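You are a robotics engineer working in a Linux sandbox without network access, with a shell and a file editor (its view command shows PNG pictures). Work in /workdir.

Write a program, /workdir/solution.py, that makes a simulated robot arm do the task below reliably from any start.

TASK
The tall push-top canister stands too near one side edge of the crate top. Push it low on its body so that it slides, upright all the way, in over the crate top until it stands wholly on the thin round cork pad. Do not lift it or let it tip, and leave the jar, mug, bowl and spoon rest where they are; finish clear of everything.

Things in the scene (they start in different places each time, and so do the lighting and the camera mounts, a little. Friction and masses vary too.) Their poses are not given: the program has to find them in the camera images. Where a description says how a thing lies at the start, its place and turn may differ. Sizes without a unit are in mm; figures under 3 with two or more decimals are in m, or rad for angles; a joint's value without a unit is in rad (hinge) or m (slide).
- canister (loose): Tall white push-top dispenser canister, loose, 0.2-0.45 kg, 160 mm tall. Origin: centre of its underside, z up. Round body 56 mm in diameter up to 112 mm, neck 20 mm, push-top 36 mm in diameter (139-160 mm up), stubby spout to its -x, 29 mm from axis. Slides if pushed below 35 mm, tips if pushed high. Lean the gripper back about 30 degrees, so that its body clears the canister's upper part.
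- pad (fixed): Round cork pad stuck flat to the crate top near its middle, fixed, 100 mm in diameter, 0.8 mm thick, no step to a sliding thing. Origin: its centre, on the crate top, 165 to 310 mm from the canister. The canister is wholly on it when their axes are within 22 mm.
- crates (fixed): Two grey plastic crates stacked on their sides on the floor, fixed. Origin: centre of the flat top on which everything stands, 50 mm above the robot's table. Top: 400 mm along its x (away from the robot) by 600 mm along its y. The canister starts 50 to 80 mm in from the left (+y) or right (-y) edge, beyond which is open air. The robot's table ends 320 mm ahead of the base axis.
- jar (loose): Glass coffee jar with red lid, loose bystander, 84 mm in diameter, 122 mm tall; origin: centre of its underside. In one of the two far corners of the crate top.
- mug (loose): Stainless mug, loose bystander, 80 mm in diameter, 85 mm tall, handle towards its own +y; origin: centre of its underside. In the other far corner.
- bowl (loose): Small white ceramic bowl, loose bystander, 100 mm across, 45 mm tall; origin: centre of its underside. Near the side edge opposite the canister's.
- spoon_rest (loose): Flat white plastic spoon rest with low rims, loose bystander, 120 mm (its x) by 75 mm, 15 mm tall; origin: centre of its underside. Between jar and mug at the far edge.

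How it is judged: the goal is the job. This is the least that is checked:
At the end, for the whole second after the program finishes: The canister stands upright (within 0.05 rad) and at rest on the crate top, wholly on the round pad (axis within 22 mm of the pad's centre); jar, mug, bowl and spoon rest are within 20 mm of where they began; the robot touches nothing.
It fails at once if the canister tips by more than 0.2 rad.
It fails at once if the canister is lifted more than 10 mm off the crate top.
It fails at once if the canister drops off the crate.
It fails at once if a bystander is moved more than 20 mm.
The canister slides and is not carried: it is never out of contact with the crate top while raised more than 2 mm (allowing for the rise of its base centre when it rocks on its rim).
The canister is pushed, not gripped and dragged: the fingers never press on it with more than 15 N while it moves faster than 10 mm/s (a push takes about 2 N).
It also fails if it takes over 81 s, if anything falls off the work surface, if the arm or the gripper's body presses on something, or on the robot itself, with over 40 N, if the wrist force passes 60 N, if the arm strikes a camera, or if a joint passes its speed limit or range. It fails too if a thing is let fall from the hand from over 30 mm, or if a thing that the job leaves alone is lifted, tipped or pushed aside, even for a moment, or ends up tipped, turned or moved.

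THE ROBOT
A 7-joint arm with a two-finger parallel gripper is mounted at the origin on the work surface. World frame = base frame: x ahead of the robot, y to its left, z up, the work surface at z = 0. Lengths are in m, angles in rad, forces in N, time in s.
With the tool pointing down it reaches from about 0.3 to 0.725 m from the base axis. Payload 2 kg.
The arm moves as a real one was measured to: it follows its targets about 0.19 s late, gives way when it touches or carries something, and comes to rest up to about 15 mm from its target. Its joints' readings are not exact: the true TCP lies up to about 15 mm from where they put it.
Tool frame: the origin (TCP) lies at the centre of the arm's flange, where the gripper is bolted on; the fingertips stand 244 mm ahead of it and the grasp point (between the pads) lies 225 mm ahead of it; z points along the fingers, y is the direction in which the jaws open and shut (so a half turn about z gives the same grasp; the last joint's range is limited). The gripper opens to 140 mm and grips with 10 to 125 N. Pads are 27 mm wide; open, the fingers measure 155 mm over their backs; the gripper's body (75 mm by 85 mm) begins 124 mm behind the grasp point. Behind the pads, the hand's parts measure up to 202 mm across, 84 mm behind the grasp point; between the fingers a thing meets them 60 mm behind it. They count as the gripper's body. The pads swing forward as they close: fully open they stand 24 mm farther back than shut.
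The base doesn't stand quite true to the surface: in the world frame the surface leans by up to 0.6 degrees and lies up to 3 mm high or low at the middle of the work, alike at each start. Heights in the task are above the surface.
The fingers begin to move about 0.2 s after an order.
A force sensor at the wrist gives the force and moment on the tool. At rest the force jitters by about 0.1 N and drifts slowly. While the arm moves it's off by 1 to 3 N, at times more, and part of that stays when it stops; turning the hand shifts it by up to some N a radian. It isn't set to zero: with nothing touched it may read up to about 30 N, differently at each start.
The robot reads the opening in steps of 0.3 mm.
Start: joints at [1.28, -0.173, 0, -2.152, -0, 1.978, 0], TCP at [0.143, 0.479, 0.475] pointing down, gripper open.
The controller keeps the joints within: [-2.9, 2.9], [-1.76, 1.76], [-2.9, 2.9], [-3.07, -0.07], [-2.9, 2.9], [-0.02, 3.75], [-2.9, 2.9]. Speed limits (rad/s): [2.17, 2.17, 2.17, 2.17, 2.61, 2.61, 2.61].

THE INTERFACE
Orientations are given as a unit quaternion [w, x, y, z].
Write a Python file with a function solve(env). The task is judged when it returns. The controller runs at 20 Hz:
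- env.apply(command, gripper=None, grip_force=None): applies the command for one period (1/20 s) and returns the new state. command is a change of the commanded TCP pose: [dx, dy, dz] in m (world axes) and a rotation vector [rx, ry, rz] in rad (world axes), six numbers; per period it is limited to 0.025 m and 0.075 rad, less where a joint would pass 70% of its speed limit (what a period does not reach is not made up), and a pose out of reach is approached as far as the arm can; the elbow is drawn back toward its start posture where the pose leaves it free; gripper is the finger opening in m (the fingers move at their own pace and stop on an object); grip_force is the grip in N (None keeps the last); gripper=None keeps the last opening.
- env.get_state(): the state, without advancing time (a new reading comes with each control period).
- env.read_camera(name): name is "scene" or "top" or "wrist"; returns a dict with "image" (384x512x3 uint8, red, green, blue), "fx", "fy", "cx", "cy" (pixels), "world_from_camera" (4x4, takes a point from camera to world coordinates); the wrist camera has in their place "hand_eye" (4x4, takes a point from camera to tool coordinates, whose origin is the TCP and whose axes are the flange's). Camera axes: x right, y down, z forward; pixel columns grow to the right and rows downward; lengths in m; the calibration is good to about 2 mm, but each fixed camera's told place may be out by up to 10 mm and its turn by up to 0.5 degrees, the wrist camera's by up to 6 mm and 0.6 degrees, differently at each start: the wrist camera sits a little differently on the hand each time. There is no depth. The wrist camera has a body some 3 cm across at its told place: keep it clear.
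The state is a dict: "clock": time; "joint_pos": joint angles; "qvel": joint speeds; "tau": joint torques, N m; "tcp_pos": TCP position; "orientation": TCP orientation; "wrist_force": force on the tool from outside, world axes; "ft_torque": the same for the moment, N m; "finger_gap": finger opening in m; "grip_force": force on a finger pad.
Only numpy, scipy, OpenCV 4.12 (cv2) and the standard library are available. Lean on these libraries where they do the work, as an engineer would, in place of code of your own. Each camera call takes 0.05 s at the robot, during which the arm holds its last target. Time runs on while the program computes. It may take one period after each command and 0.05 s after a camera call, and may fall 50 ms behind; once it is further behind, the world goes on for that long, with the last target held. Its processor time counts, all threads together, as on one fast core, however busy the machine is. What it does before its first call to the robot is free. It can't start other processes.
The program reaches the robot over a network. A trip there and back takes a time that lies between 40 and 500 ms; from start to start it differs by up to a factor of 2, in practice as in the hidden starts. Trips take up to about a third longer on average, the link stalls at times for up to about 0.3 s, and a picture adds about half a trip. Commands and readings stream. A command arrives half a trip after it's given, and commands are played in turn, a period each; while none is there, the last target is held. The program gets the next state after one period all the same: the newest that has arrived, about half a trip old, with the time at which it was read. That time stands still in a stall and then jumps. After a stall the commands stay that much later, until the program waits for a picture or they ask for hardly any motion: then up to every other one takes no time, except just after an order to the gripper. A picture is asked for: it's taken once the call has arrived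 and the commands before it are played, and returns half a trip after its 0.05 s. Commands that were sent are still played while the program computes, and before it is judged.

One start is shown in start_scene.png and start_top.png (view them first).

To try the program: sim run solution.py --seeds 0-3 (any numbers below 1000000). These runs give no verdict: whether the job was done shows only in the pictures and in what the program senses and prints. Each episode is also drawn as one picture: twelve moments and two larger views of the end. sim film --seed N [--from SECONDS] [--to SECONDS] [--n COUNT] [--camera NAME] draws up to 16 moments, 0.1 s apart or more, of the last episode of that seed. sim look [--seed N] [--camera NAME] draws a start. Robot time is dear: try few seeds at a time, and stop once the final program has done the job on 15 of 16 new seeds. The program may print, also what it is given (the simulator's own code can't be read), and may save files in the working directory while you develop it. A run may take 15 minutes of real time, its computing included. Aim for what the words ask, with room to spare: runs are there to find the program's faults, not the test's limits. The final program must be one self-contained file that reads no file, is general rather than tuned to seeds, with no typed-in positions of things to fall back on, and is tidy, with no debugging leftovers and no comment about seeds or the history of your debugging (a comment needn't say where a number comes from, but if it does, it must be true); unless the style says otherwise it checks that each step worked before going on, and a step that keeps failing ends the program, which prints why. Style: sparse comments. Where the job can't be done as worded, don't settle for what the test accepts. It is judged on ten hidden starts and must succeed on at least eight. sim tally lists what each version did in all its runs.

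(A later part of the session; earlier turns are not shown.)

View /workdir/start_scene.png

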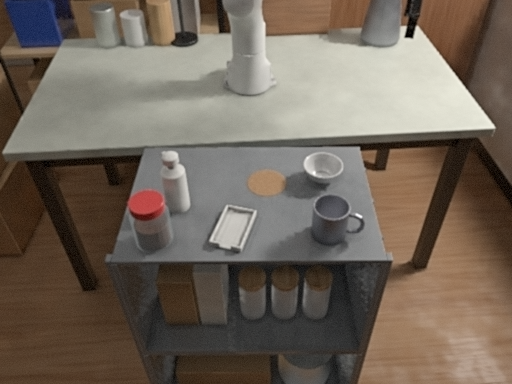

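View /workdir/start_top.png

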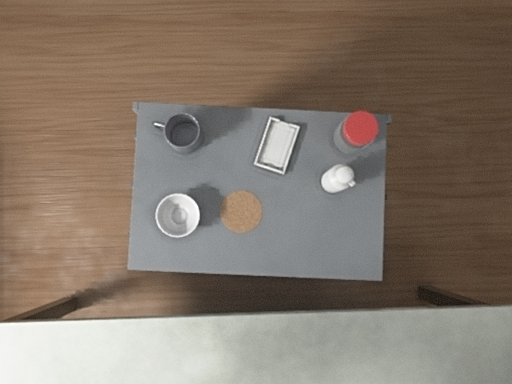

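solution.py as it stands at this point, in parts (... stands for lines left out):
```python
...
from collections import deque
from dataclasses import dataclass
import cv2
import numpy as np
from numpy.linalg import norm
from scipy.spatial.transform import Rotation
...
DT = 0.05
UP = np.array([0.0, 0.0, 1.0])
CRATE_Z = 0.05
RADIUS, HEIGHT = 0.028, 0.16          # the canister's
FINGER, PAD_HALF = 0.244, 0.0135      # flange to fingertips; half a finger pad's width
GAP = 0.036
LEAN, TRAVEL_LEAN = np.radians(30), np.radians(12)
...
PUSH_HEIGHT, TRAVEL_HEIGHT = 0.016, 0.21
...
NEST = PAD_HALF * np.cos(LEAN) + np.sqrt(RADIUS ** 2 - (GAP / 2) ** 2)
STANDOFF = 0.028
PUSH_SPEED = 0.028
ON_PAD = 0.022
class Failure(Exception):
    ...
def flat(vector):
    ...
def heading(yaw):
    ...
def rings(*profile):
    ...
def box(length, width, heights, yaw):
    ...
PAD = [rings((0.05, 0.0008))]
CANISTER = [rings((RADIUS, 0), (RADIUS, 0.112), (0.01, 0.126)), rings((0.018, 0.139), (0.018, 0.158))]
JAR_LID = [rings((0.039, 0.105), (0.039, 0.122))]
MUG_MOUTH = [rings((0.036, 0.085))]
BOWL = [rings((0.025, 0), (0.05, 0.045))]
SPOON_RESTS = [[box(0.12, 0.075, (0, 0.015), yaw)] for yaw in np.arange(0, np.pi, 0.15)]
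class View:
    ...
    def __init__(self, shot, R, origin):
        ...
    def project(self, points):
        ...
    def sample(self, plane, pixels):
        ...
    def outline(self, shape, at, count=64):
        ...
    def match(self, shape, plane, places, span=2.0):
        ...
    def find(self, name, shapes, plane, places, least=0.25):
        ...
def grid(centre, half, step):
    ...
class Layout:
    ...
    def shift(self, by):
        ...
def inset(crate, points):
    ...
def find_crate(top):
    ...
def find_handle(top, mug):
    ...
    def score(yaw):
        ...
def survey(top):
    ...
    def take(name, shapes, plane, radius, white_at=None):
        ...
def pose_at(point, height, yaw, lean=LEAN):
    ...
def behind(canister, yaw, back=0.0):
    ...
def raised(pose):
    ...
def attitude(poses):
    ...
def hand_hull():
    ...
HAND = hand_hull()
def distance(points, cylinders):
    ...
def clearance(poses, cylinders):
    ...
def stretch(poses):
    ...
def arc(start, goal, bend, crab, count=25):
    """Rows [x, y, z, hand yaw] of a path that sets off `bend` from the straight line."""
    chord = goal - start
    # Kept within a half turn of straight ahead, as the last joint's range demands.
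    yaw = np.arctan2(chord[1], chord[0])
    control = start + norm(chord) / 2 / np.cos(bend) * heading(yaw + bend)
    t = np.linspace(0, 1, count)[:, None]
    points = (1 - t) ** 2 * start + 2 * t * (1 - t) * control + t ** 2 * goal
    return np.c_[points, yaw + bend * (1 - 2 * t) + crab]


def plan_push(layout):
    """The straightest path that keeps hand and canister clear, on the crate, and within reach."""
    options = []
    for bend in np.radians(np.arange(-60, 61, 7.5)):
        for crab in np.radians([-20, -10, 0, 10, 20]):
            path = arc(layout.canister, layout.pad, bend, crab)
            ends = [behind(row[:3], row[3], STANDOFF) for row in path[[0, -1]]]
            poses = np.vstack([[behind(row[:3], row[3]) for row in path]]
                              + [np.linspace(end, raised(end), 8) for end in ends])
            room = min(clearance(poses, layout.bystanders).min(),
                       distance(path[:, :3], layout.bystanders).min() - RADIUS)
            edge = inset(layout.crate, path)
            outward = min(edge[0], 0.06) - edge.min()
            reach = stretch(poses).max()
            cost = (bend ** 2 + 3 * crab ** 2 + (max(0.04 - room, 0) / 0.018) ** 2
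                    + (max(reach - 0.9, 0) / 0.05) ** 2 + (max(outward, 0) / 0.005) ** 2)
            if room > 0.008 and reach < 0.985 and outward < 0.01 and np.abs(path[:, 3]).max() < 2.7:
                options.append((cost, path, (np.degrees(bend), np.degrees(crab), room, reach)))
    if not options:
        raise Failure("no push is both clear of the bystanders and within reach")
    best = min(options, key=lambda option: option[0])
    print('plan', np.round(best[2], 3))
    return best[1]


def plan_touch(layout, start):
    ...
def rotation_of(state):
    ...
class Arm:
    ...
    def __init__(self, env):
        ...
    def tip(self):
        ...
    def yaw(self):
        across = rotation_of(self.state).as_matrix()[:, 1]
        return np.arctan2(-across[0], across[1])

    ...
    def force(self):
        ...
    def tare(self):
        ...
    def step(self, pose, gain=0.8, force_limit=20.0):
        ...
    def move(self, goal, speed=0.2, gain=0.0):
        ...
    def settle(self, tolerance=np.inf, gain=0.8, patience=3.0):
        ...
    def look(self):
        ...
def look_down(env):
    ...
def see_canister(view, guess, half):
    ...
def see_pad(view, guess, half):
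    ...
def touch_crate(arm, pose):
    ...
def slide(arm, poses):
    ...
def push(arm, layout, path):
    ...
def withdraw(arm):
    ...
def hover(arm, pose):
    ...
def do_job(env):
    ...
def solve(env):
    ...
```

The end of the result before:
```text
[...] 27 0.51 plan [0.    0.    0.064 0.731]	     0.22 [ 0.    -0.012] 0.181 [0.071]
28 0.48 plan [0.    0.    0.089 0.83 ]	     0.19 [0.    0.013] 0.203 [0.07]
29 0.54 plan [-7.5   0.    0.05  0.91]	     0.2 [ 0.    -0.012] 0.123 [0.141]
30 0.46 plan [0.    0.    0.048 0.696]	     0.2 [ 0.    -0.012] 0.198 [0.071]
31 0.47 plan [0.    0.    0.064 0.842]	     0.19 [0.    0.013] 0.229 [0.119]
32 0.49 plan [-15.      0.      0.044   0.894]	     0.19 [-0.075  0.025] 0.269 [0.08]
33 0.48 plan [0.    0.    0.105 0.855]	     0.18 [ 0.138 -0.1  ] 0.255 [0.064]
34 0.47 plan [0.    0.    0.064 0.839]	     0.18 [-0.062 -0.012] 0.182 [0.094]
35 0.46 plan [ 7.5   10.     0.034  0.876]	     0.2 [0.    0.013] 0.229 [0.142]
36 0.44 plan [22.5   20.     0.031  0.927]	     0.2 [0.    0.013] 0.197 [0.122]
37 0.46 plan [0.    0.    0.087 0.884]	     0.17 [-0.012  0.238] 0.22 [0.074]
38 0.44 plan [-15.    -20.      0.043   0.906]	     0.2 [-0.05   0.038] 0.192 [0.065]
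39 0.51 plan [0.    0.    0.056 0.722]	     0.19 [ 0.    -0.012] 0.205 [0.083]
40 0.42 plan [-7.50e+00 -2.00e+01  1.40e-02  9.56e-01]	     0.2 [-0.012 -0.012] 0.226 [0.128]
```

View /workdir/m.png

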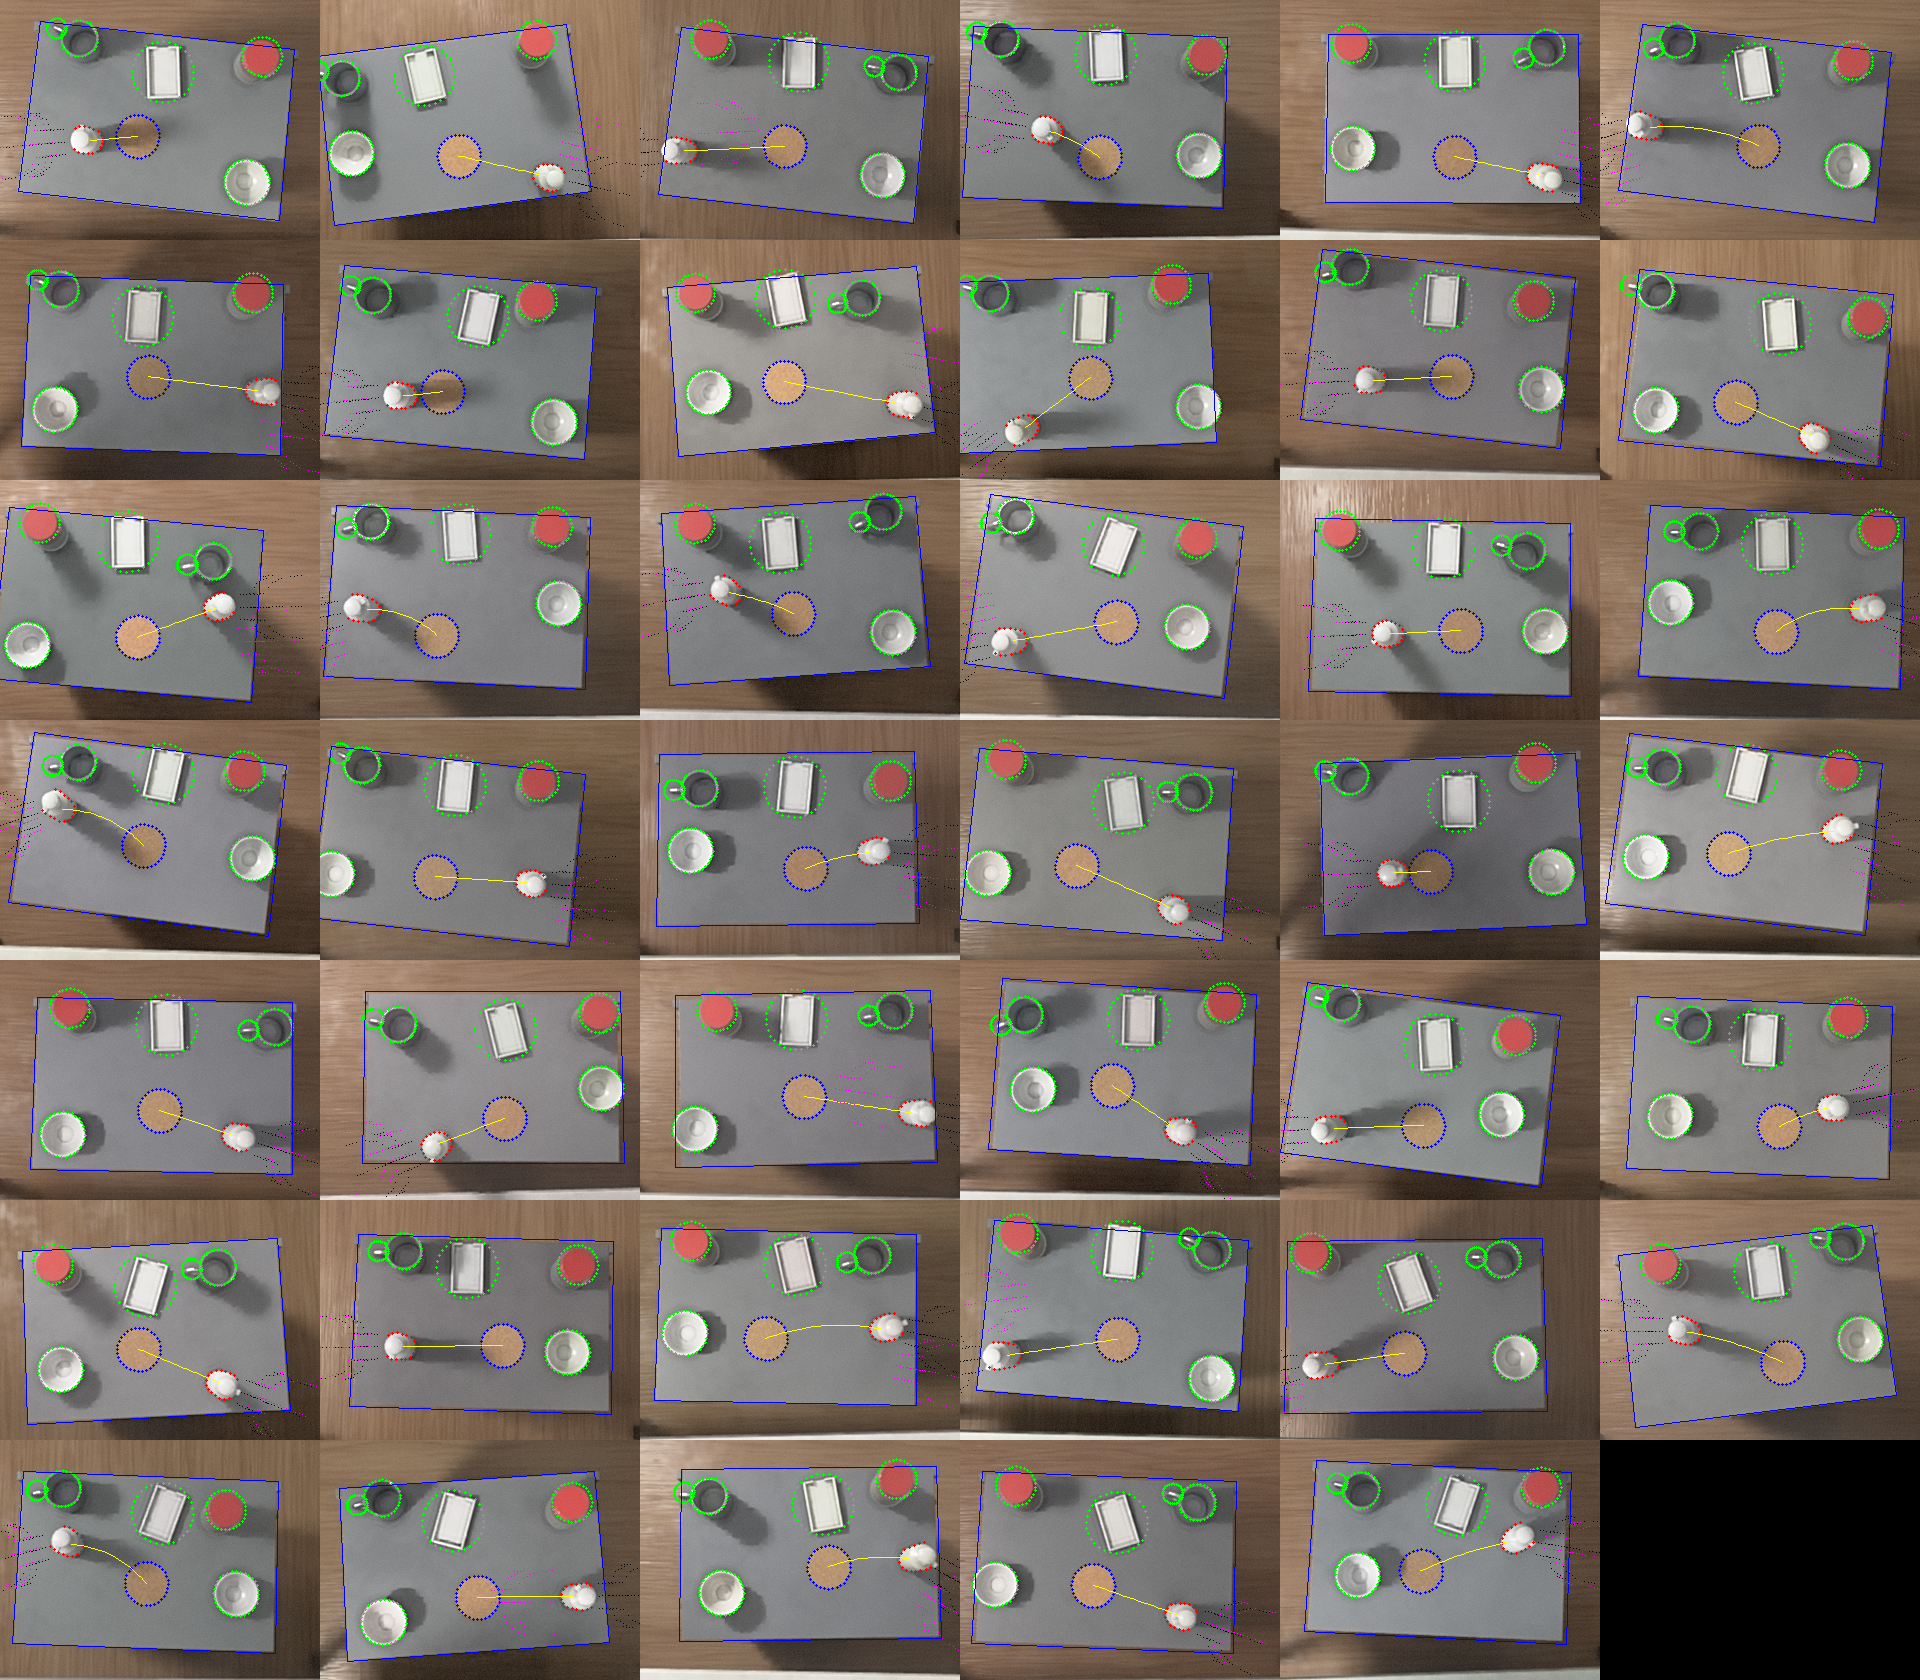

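```bash
cd /workdir; python3 - <<'E'
s=open('solution.py').read()
s=s.replace('''    # Kept within a half turn of straight ahead, as the last joint's range demands.
    yaw = np.arctan2(chord[1], chord[0])
''','''    yaw = np.arctan2(chord[1], chord[0]) % (2 * np.pi)
''')
s=s.replace("return np.arctan2(-across[0], across[1])","return np.arctan2(-across[0], across[1]) % (2 * np.pi)")
s=s.replace("and np.abs(path[:, 3]).max() < 2.7:","and twist < 2.6:")
s=s.replace("""            cost = (bend""","""            twist = np.abs(np.arctan2(poses[:, 1], poses[:, 0]) + np.pi - poses[:, 3]).max()
            cost = (bend""")
open('solution.py','w').write(s)
E
cat > go.sh <<'E'
cat solution.py wrap.py > dev.py; sim run dev.py --seeds $1
E
cat > an.py <<'E'
import pickle,glob,sys
from solution import *
fs=sorted(glob.glob('d/r_*.pkl')); f=fs[int(sys.argv[1])]
rows,shots,F=pickle.load(open(f,'rb'))
t=np.array([r[0]['clock'] for r in rows]); tip=np.array([r[0]['tcp_pos']+rotation_of(r[0]).apply(FINGER*UP) for r in rows])
ref=np.array([r[1] for r in rows]); trim=np.array([r[2] for r in rows]); f=np.array([r[0]['wrist_force'] for r in rows]); f=f-f[0]
oe=np.array([(rotation_of(r[0])*attitude(r[1]).inv()).as_rotvec() for r in rows])
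def plot(ys,lo,hi,name):
    im=np.full((220,1800,3),255,np.uint8)
    for g in np.linspace(lo,hi,9):
        y=int(210-200*(g-lo)/(hi-lo)); cv2.line(im,(0,y),(1800,y),(220,220,220)); cv2.putText(im,f'{g:.3g}',(0,y),0,.35,(0,0,0))
    for g in range(0,int(t[-1]),2): x=int(g/t[-1]*1799); cv2.line(im,(x,0),(x,220),(220,220,220)); cv2.putText(im,str(g),(x,218),0,.35,(0,0,0))
    for y,c in zip(ys.T,[(0,0,255),(0,160,0),(255,0,0)]): cv2.polylines(im,[np.c_[t/t[-1]*1799,np.clip(210-200*(y-lo)/(hi-lo),0,219)].astype(np.int32)],False,c)
    cv2.putText(im,name,(60,15),0,.5,(0,0,0)); return im
cv2.imwrite('a.png',np.vstack([plot(np.c_[tip[:,2],ref[:,2]]*1e3,20,100,'z tip, ref'),plot((tip-ref[:,:3])*1e3,-20,20,'err'),plot(trim*1e3,-20,20,'trim'),plot(f,-12,12,'F'),plot(oe,-.04,.04,'rot err')]))
o=[]
for i,(n,sh,k) in enumerate(shots):
    im=cv2.resize(sh['image'][:,:,::-1],None,fx=1.25,fy=1.25)
    for j,name,at,R,og in F:
        if j==i and name in('pad','canister'):
            v=View(sh,R,og); p,_=v.outline(PAD if name=='pad' else CANISTER,at)
            for q in v.project(p+at): cv2.circle(im,tuple(np.round((q+.5)*1.25-.5).astype(int)),1,(0,0,255) if name=='canister' else (255,0,0),-1)
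    if i: o.append(im)
while len(o)%3:o.append(o[0]*0)
cv2.imwrite('b.png',np.vstack([np.hstack(o[i:i+3]) for i in range(0,len(o),3)]))
E
sh go.sh 2; python3 an.py -1; ls pics | grep -v look
```

View /workdir/a.png

View /workdir/b.png

```text
seed 2: ran (36.92 s, 0.35 s of it while the program computed)
  peaks (forces smoothed over 0.04 s; joint_speed as a share of its limit): {'wrist_N': 6.56, 'joint_speed': 0.27}
  printed:
    plan [0.    0.    0.103 0.882]
    shift [-0.0005 -0.0065  0.    ] 4.3333
    touch [0.59  0.073 0.066 4.774 0.524] 0.0532 12.9833
    plan [0.    0.    0.103 0.877]
    start [0.5417 0.2401 0.0532]
    leg 26.7667 off [-4.5  3.5  0. ] pad [0.5582 0.0021 0.0532] rem [  22.8 -210.9    0. ] miss [-3.8  9.1 -2.2]
    leg 31.0583 off [-4.5  3.5  0. ] pad [0.5557 0.0101 0.0532] rem [   8.9 -109.5    0. ] miss [-0.6  6.5  0.3]
    Stopped: the canister is not to be seen
    d/r_1799217719433420253.pkl
seed 2 drawn, picture: /workdir/pics/film_11_2.png
1 run
film_11_2.png
```

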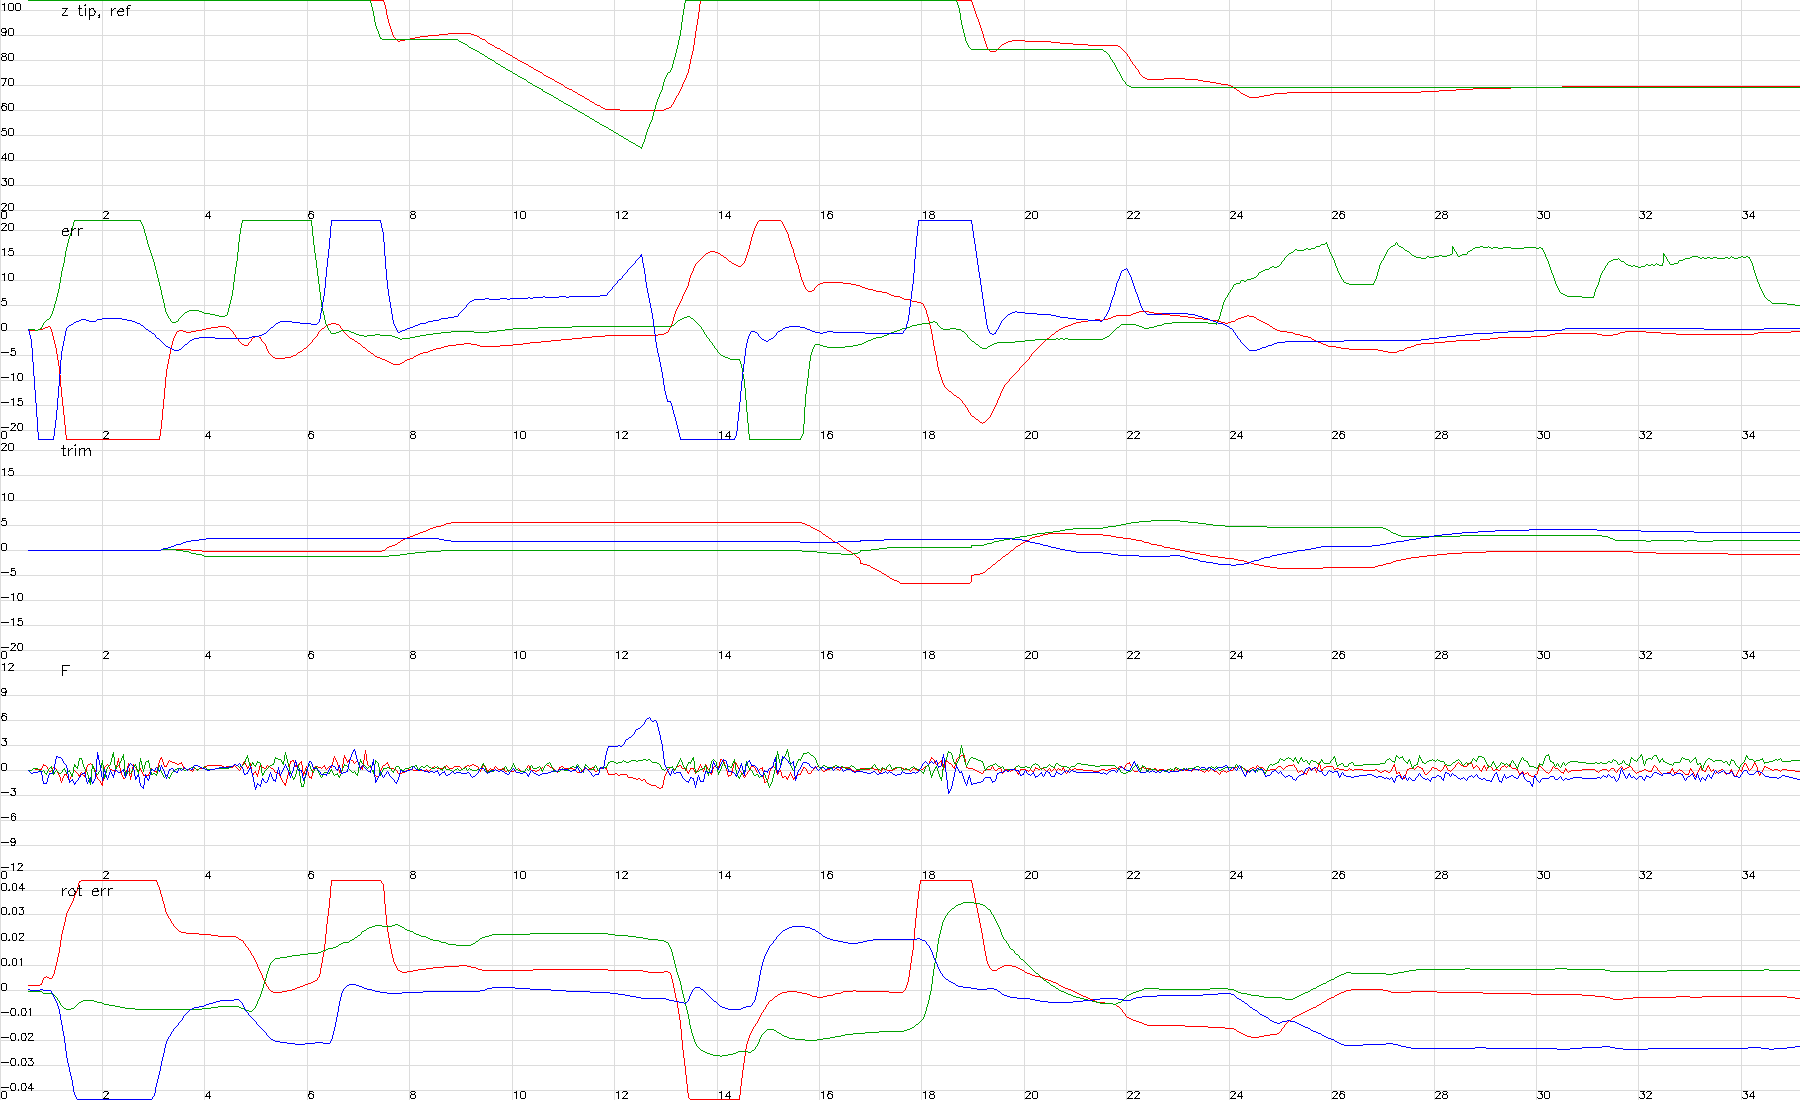

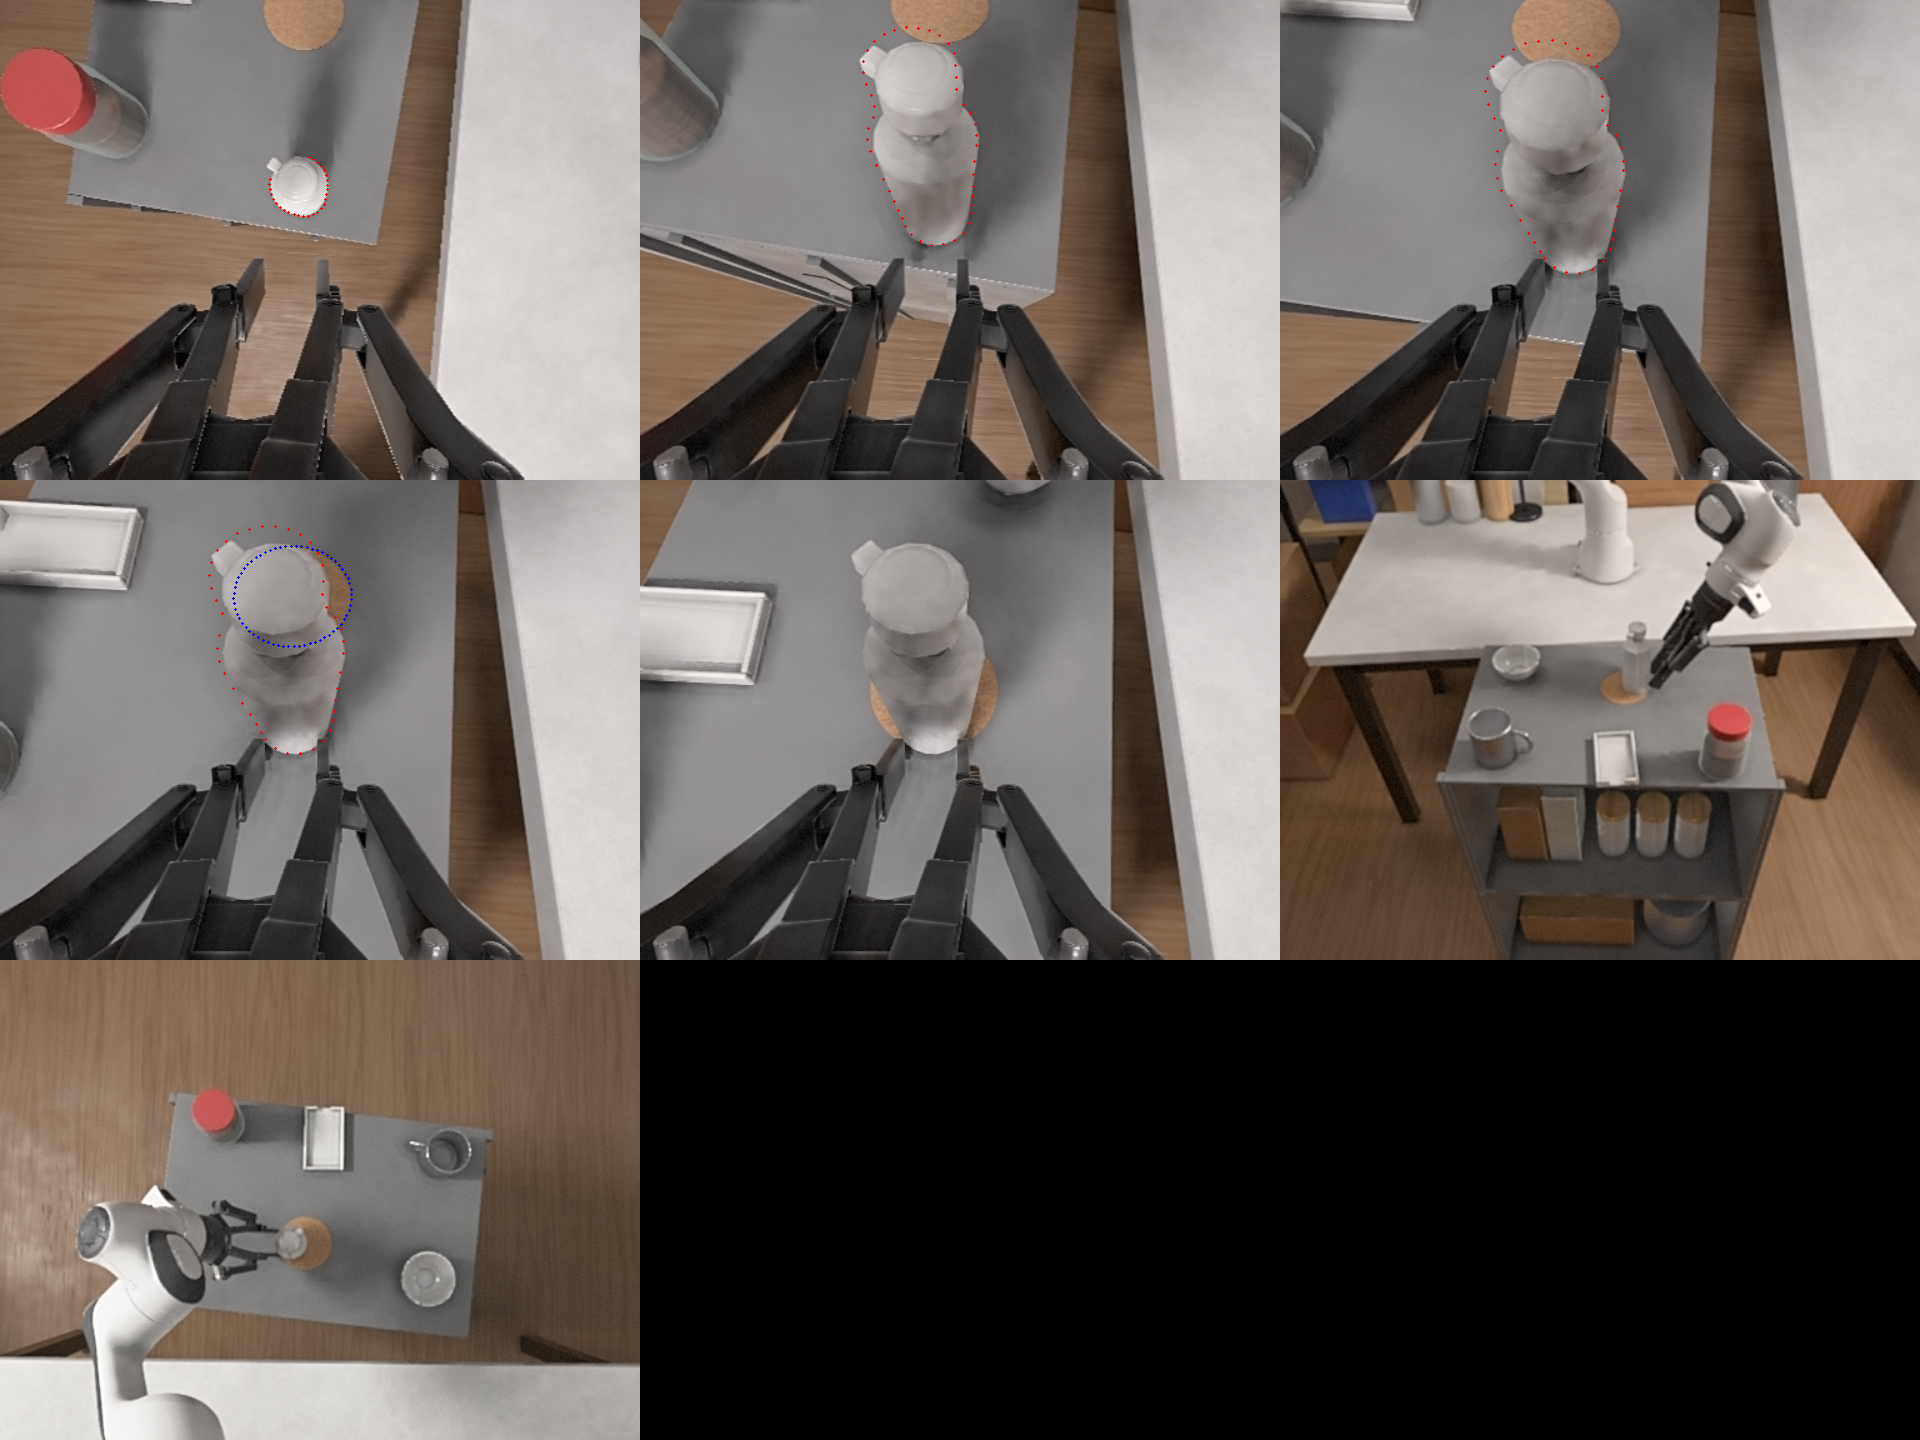

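```bash
cd /workdir; cat > t2.py <<'E'
import pickle,glob
from solution import *
import solution as S
from scipy.optimize import minimize
rows,shots,F=pickle.load(open(sorted(glob.glob('d/r_*.pkl'))[0],'rb'))
def view(i):
    n,sh,k=shots[i]; st=rows[k][0]; R=rotation_of(st).as_matrix(); m=sh['hand_eye']
    return View(sh,R@m[:3,:3],st['tcp_pos']+R@m[:3,3]), st
o=[]
for i in (1,2,3,4,5):
    v,st=view(i); tip=st['tcp_pos']+rotation_of(st).apply(FINGER*UP)
    g=flat(tip)+[0,-.033-(.028 if i<3 else 0),.053]
    res=[(*v.match(CANISTER,'light',grid(g+z*UP,.02,.001),1.5),) for z in np.arange(-.015,.0151,.001)]
    sc,at=max(res,key=lambda r:r[0]); print(round(sc,2),at.round(4),(at-tip).round(4))
    im=cv2.resize(shots[i][1]['image'][:,:,::-1],None,fx=3,fy=3,interpolation=cv2.INTER_CUBIC)
    p,_=v.outline(CANISTER,at,128)
    for q in v.project(p+at): cv2.circle(im,tuple(np.round((q+.5)*3-.5).astype(int)),1,(0,0,255),-1)
    for a in (-1,1):
        q=v.project(st['tcp_pos']+rotation_of(st).apply([-.0135,a*st['finger_gap']/2,.2433])); cv2.circle(im,tuple(np.round((q+.5)*3-.5).astype(int)),2,(0,255,0),-1)
    o.append(im[50:800,480:900])
print(st['finger_gap'])
cv2.imwrite('m.png',np.hstack(o))
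E
python3 t2.py
```

View /workdir/m.png

```text
0.73 [0.544  0.2364 0.043 ] [ 0.003  -0.071  -0.2153]
0.45 [0.5409 0.2362 0.043 ] [-0.001 -0.06  -0.043]
0.39 [0.5346 0.2107 0.044 ] [-0.004 -0.032 -0.023]
0.4 [0.546  0.1173 0.044 ] [-0.004  -0.032  -0.0255]
0.38 [0.5524 0.0314 0.044 ] [-0.004  -0.032  -0.0254]
0.036024
```

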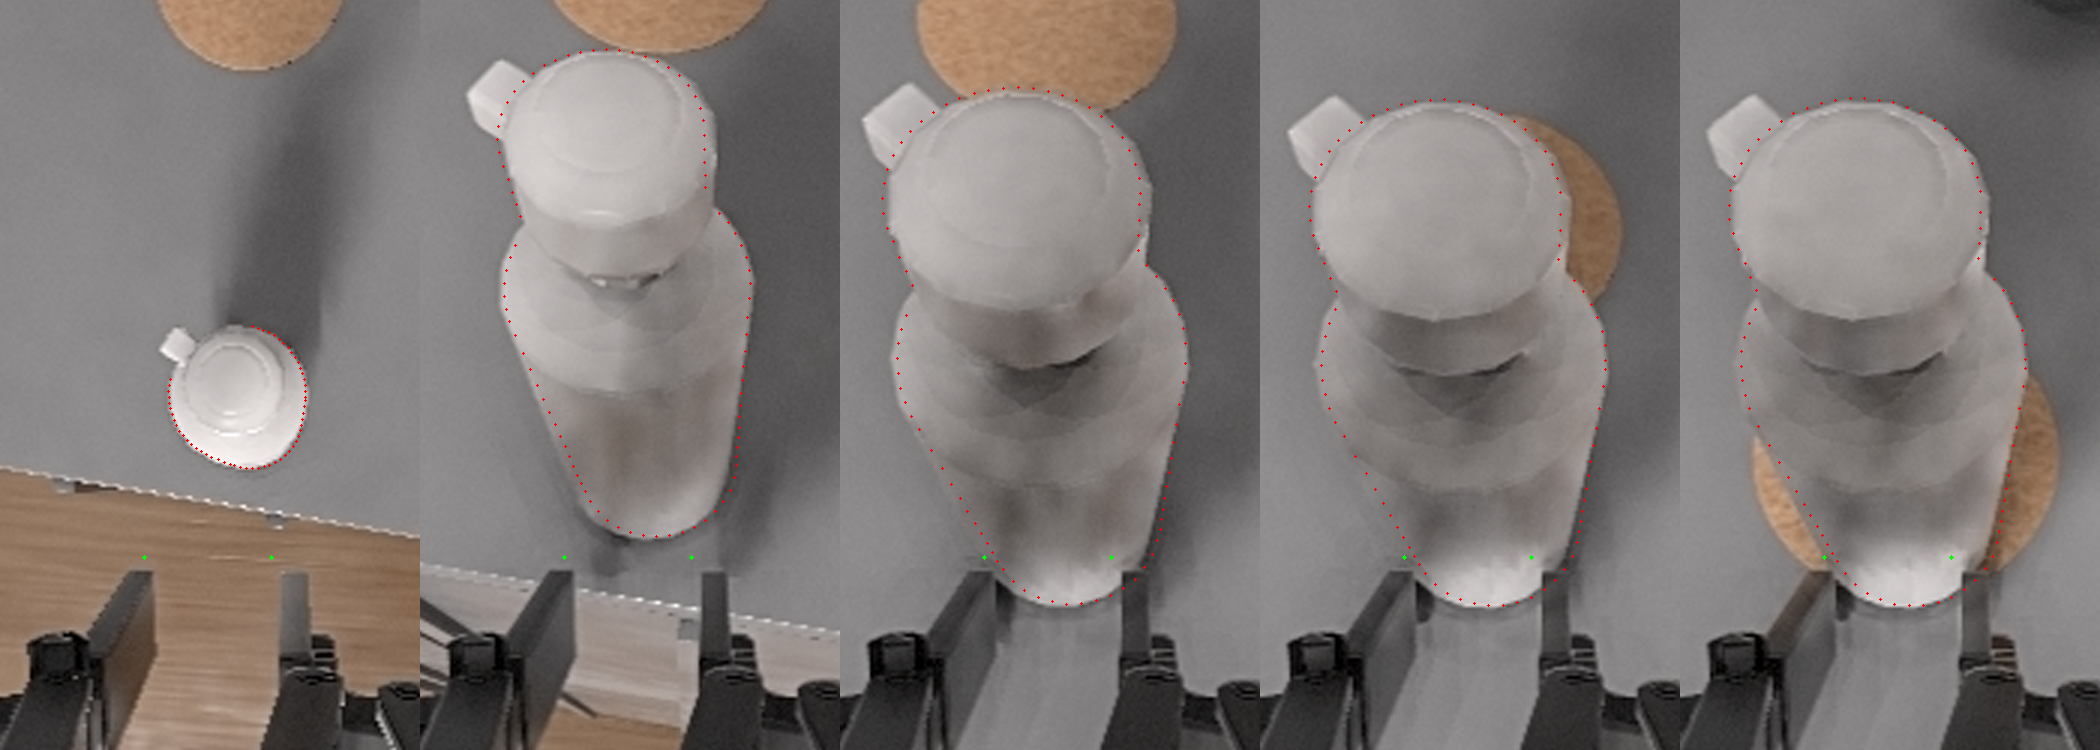

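```bash
cd /workdir; cat > t3.py <<'E'
exec(open('t2.py').read().split('o=[]')[0])
from scipy.ndimage import map_coordinates
def edges(v,shape,at,plane,w=6):
    p,n=v.outline(shape,at,160); px=v.project(p+at); s=np.arange(-w,w+.01,.25)
    q=px[:,None]+s[:,None]*n[:,None]
    val=map_coordinates(v.planes[plane],[q[...,1],q[...,0]],order=1,mode='nearest')
    g=-np.gradient(val,axis=1)*4; k=g.argmax(1); ok=(g.max(1)>.03)&(k>0)&(k<len(s)-1)
    return q[np.arange(len(k)),k][ok]
from scipy.optimize import least_squares
def res(v,shape,at,e):
    hs=[cv2.convexHull((v.project(p+at)*100).astype(np.float32)) for p in shape]
    return np.array([max(cv2.pointPolygonTest(h,tuple(x*100),True) for h in hs)/100 for x in e])
for i in (1,2,3):
    v,st=view(i); at=max([v.match(PAD,'warm',grid(np.array([.557,.005,z]),.02,.002)) for z in (.04,.05,.06)],key=lambda r:r[0])[1]
    e=edges(v,PAD,at,'warm'); e=e[e[:,1]>3]
    r=least_squares(lambda x:res(v,PAD,x/1e3,e),at*1e3,loss='cauchy',f_scale=.5,diff_step=1e-3); print('pad',r.x.round(1),len(e),np.median(abs(r.fun)))
ats=np.array([[0.544,0.2364,0.045],[0.5409,0.2362,0.043],[0.5346,0.2107,0.044],[0.546,0.1173,0.044],[0.5524,0.0314,0.044]])*1e3
V=[view(i)[0] for i in range(1,6)]
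E=[edges(v,CANISTER,a/1e3,'light') for v,a in zip(V,ats)]
def shp(x):
    x=x/1e3; return [rings((x[5],0),(.028,x[0]),(.01,.126)),rings((x[1],.139),(x[4],x[2]),(x[3],.16))]
def f(x): return np.concatenate([res(v,shp(x[:6]),a/1e3,e) for v,a,e in zip(V,x[6:].reshape(-1,3),E)])
r=least_squares(f,np.r_[112,18,155,12,18,28,ats.ravel()],loss='cauchy',f_scale=.5,diff_step=1e-3); print(r.x[:6].round(1),r.x[6:].reshape(-1,3).round(1),np.median(abs(r.fun)))
o=[]
for i,(v,at) in enumerate(zip(V,r.x[6:].reshape(-1,3)/1e3)):
    im=cv2.resize(shots[i+1][1]['image'][:,:,::-1],None,fx=3,fy=3,interpolation=cv2.INTER_CUBIC)
    p,_=v.outline(shp(r.x[:6]),at,128)
    for q in v.project(p+at): cv2.circle(im,tuple(np.round((q+.5)*3-.5).astype(int)),1,(0,0,255),-1)
    o.append(im[50:800,480:900])
cv2.imwrite('m.png',np.hstack(o))
E
python3 t3.py; sim film --seed 2 --from 24 --to 35 --n 4 --camera scene
```

View /workdir/m.png

View /workdir/pics/film_11_2.png

```text
pad [555.9  14.8  66.1] 85 0.15421637898243218
pad [555.   17.7  56.7] 80 0.16004932076775358
pad [555.2  16.2  56.2] 90 0.4485530209647466
[125.2  18.9 171.   -6.3  18.5  24.4] [[542.9 238.2  36.1]
 [540.  235.9  29.1]
 [533.9 210.5  29.9]
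 [545.3 117.3  30.1]
 [551.9  31.8  30.4]] 0.3935488346141002
picture: /workdir/pics/part_0_2.png
```

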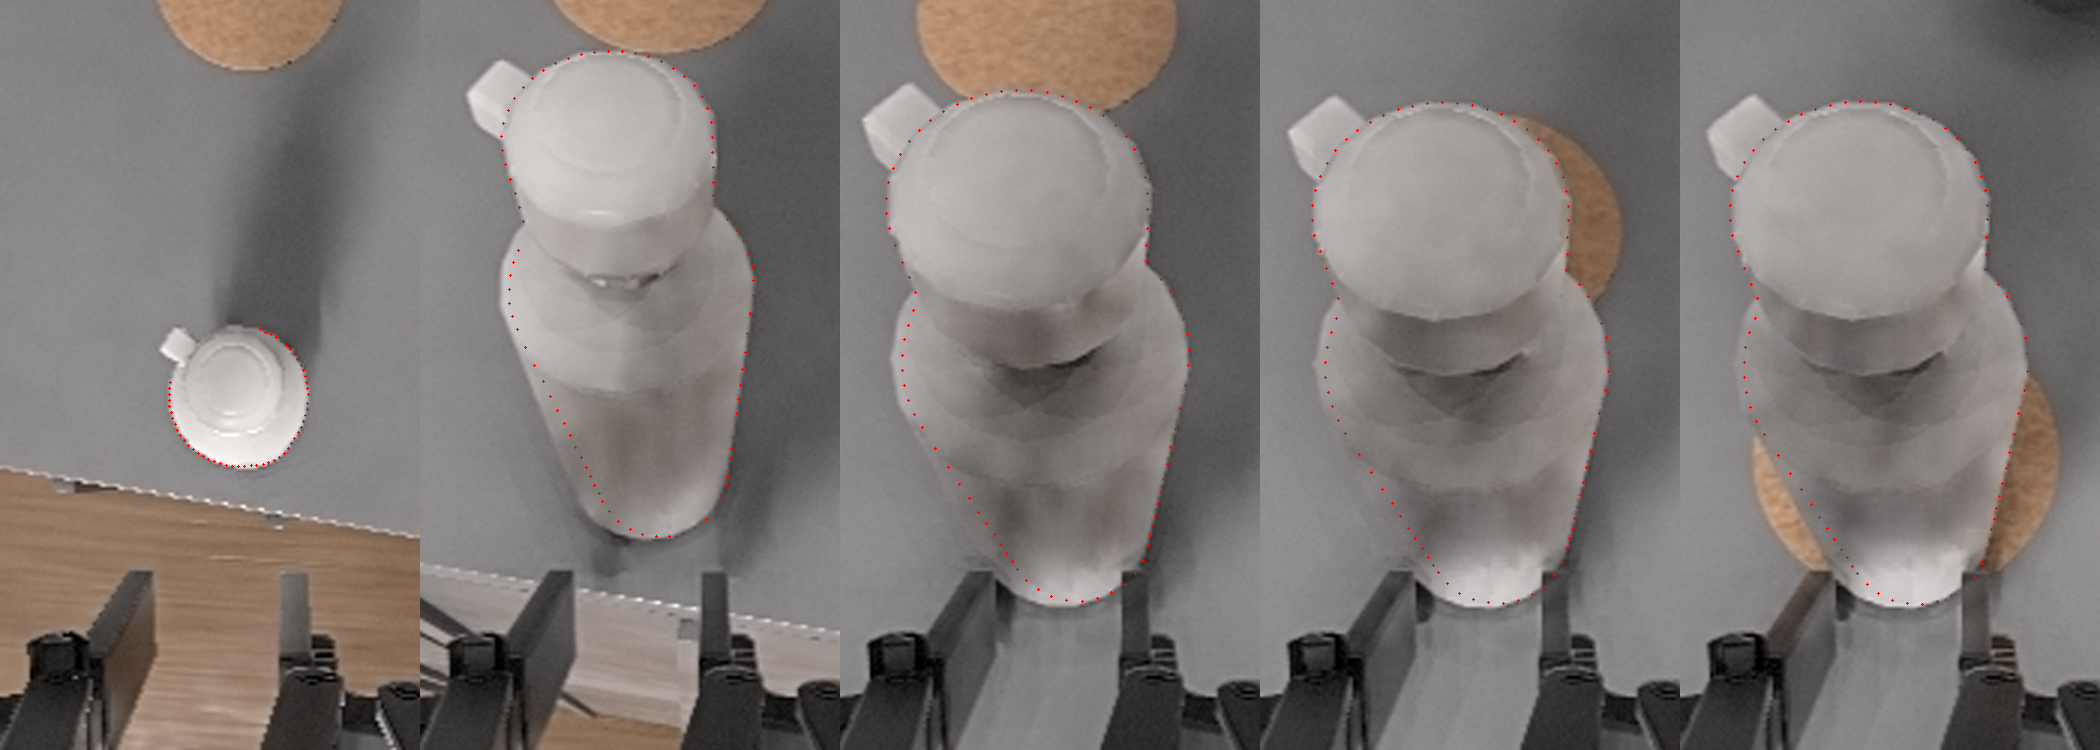

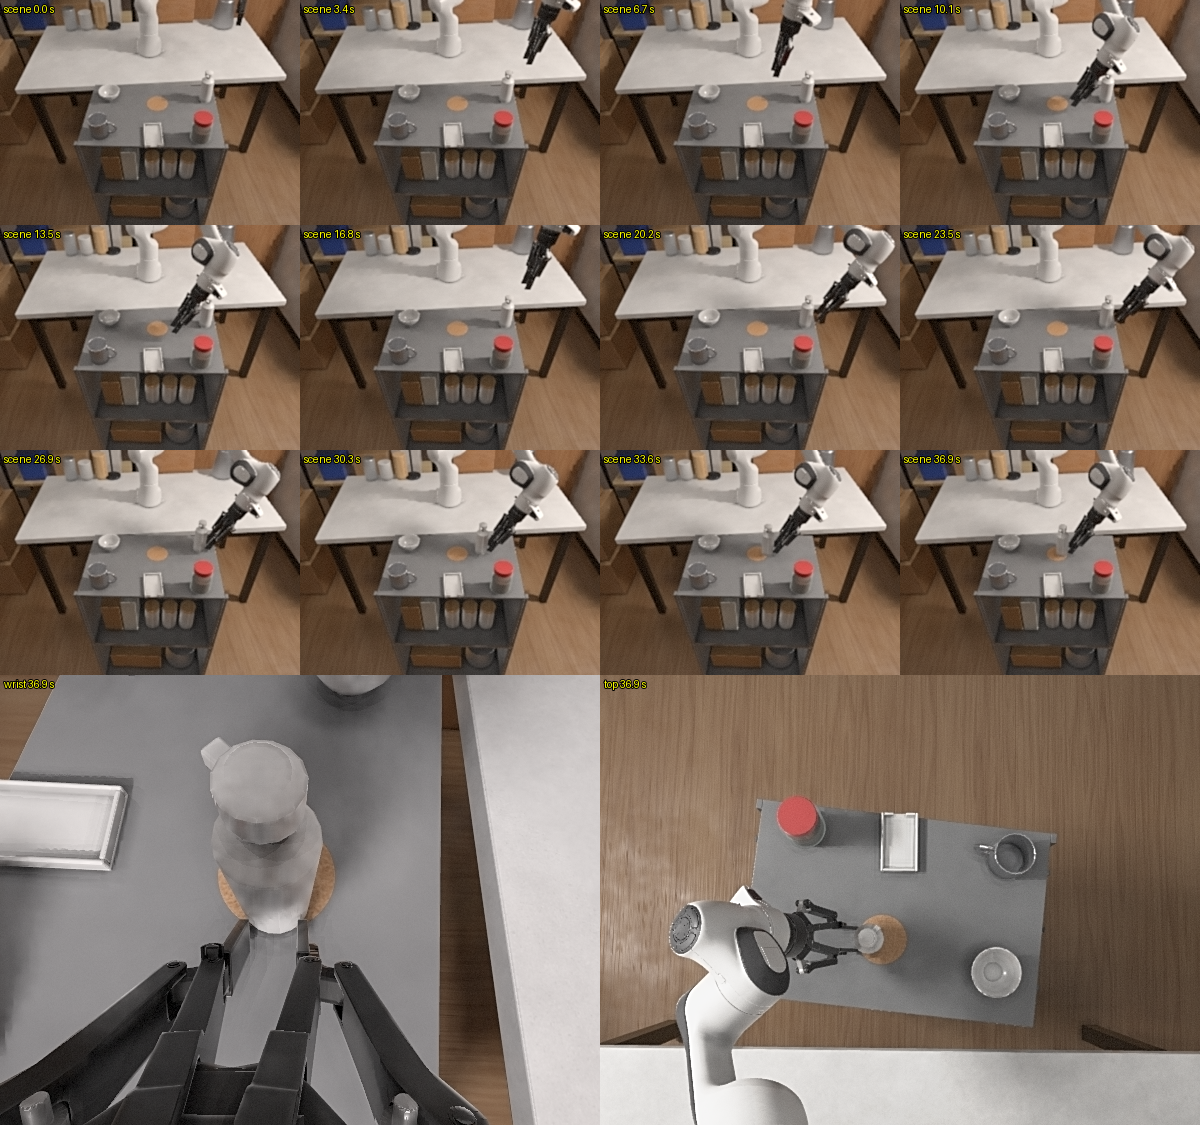

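```bash
cd /workdir; python3 - <<'E'
s=open('t3.py').read()
a=s.index('def shp');b=s.index('o=[]\nfor i,(v,at)')
s=s[:a]+'''def shp(x):
    x=x/1e3; sh=[rings((x[4],0),(.028,.004),(.028,x[0]),(.01,.126)),rings((.018,.139),(x[3],x[1]),(.011,x[2]))]
    return [p+p[:,2:]*[x[5]-.1,x[6]-.1,0] for p in sh]
def A(x): return np.c_[x[7:].reshape(-1,2),[55]*5]
def f(x): return np.r_[np.concatenate([res(v,shp(x[:7]),a/1e3,e) for v,a,e in zip(V,A(x),E)]),(x[2]-159)*.5,(x[4]-26)*.3]
r=least_squares(f,np.r_[108,152,159,18,26,100,100,ats[:,:2].ravel()],loss='cauchy',f_scale=1,diff_step=1e-3); print(r.x[:7].round(1),A(r.x).round(1),np.median(abs(r.fun)))
'''+s[b:].replace("r.x[6:].reshape(-1,3)","A(r.x)").replace("r.x[:6]","r.x[:7]")
open('t3.py','w').write(s)
E
python3 t3.py
```

View /workdir/m.png

```text
pad [555.9  14.8  66.1] 85 0.15421637898243218
pad [555.   17.7  56.7] 80 0.16004932076775358
pad [555.2  16.2  56.2] 90 0.4485530209647466
[105.  148.8 155.9  18.   26.   71.7  91.6] [[546.3 238.1  55. ]
 [543.  241.1  55. ]
 [537.3 214.2  55. ]
 [548.8 120.8  55. ]
 [555.4  35.   55. ]] 0.33168702939764777
```

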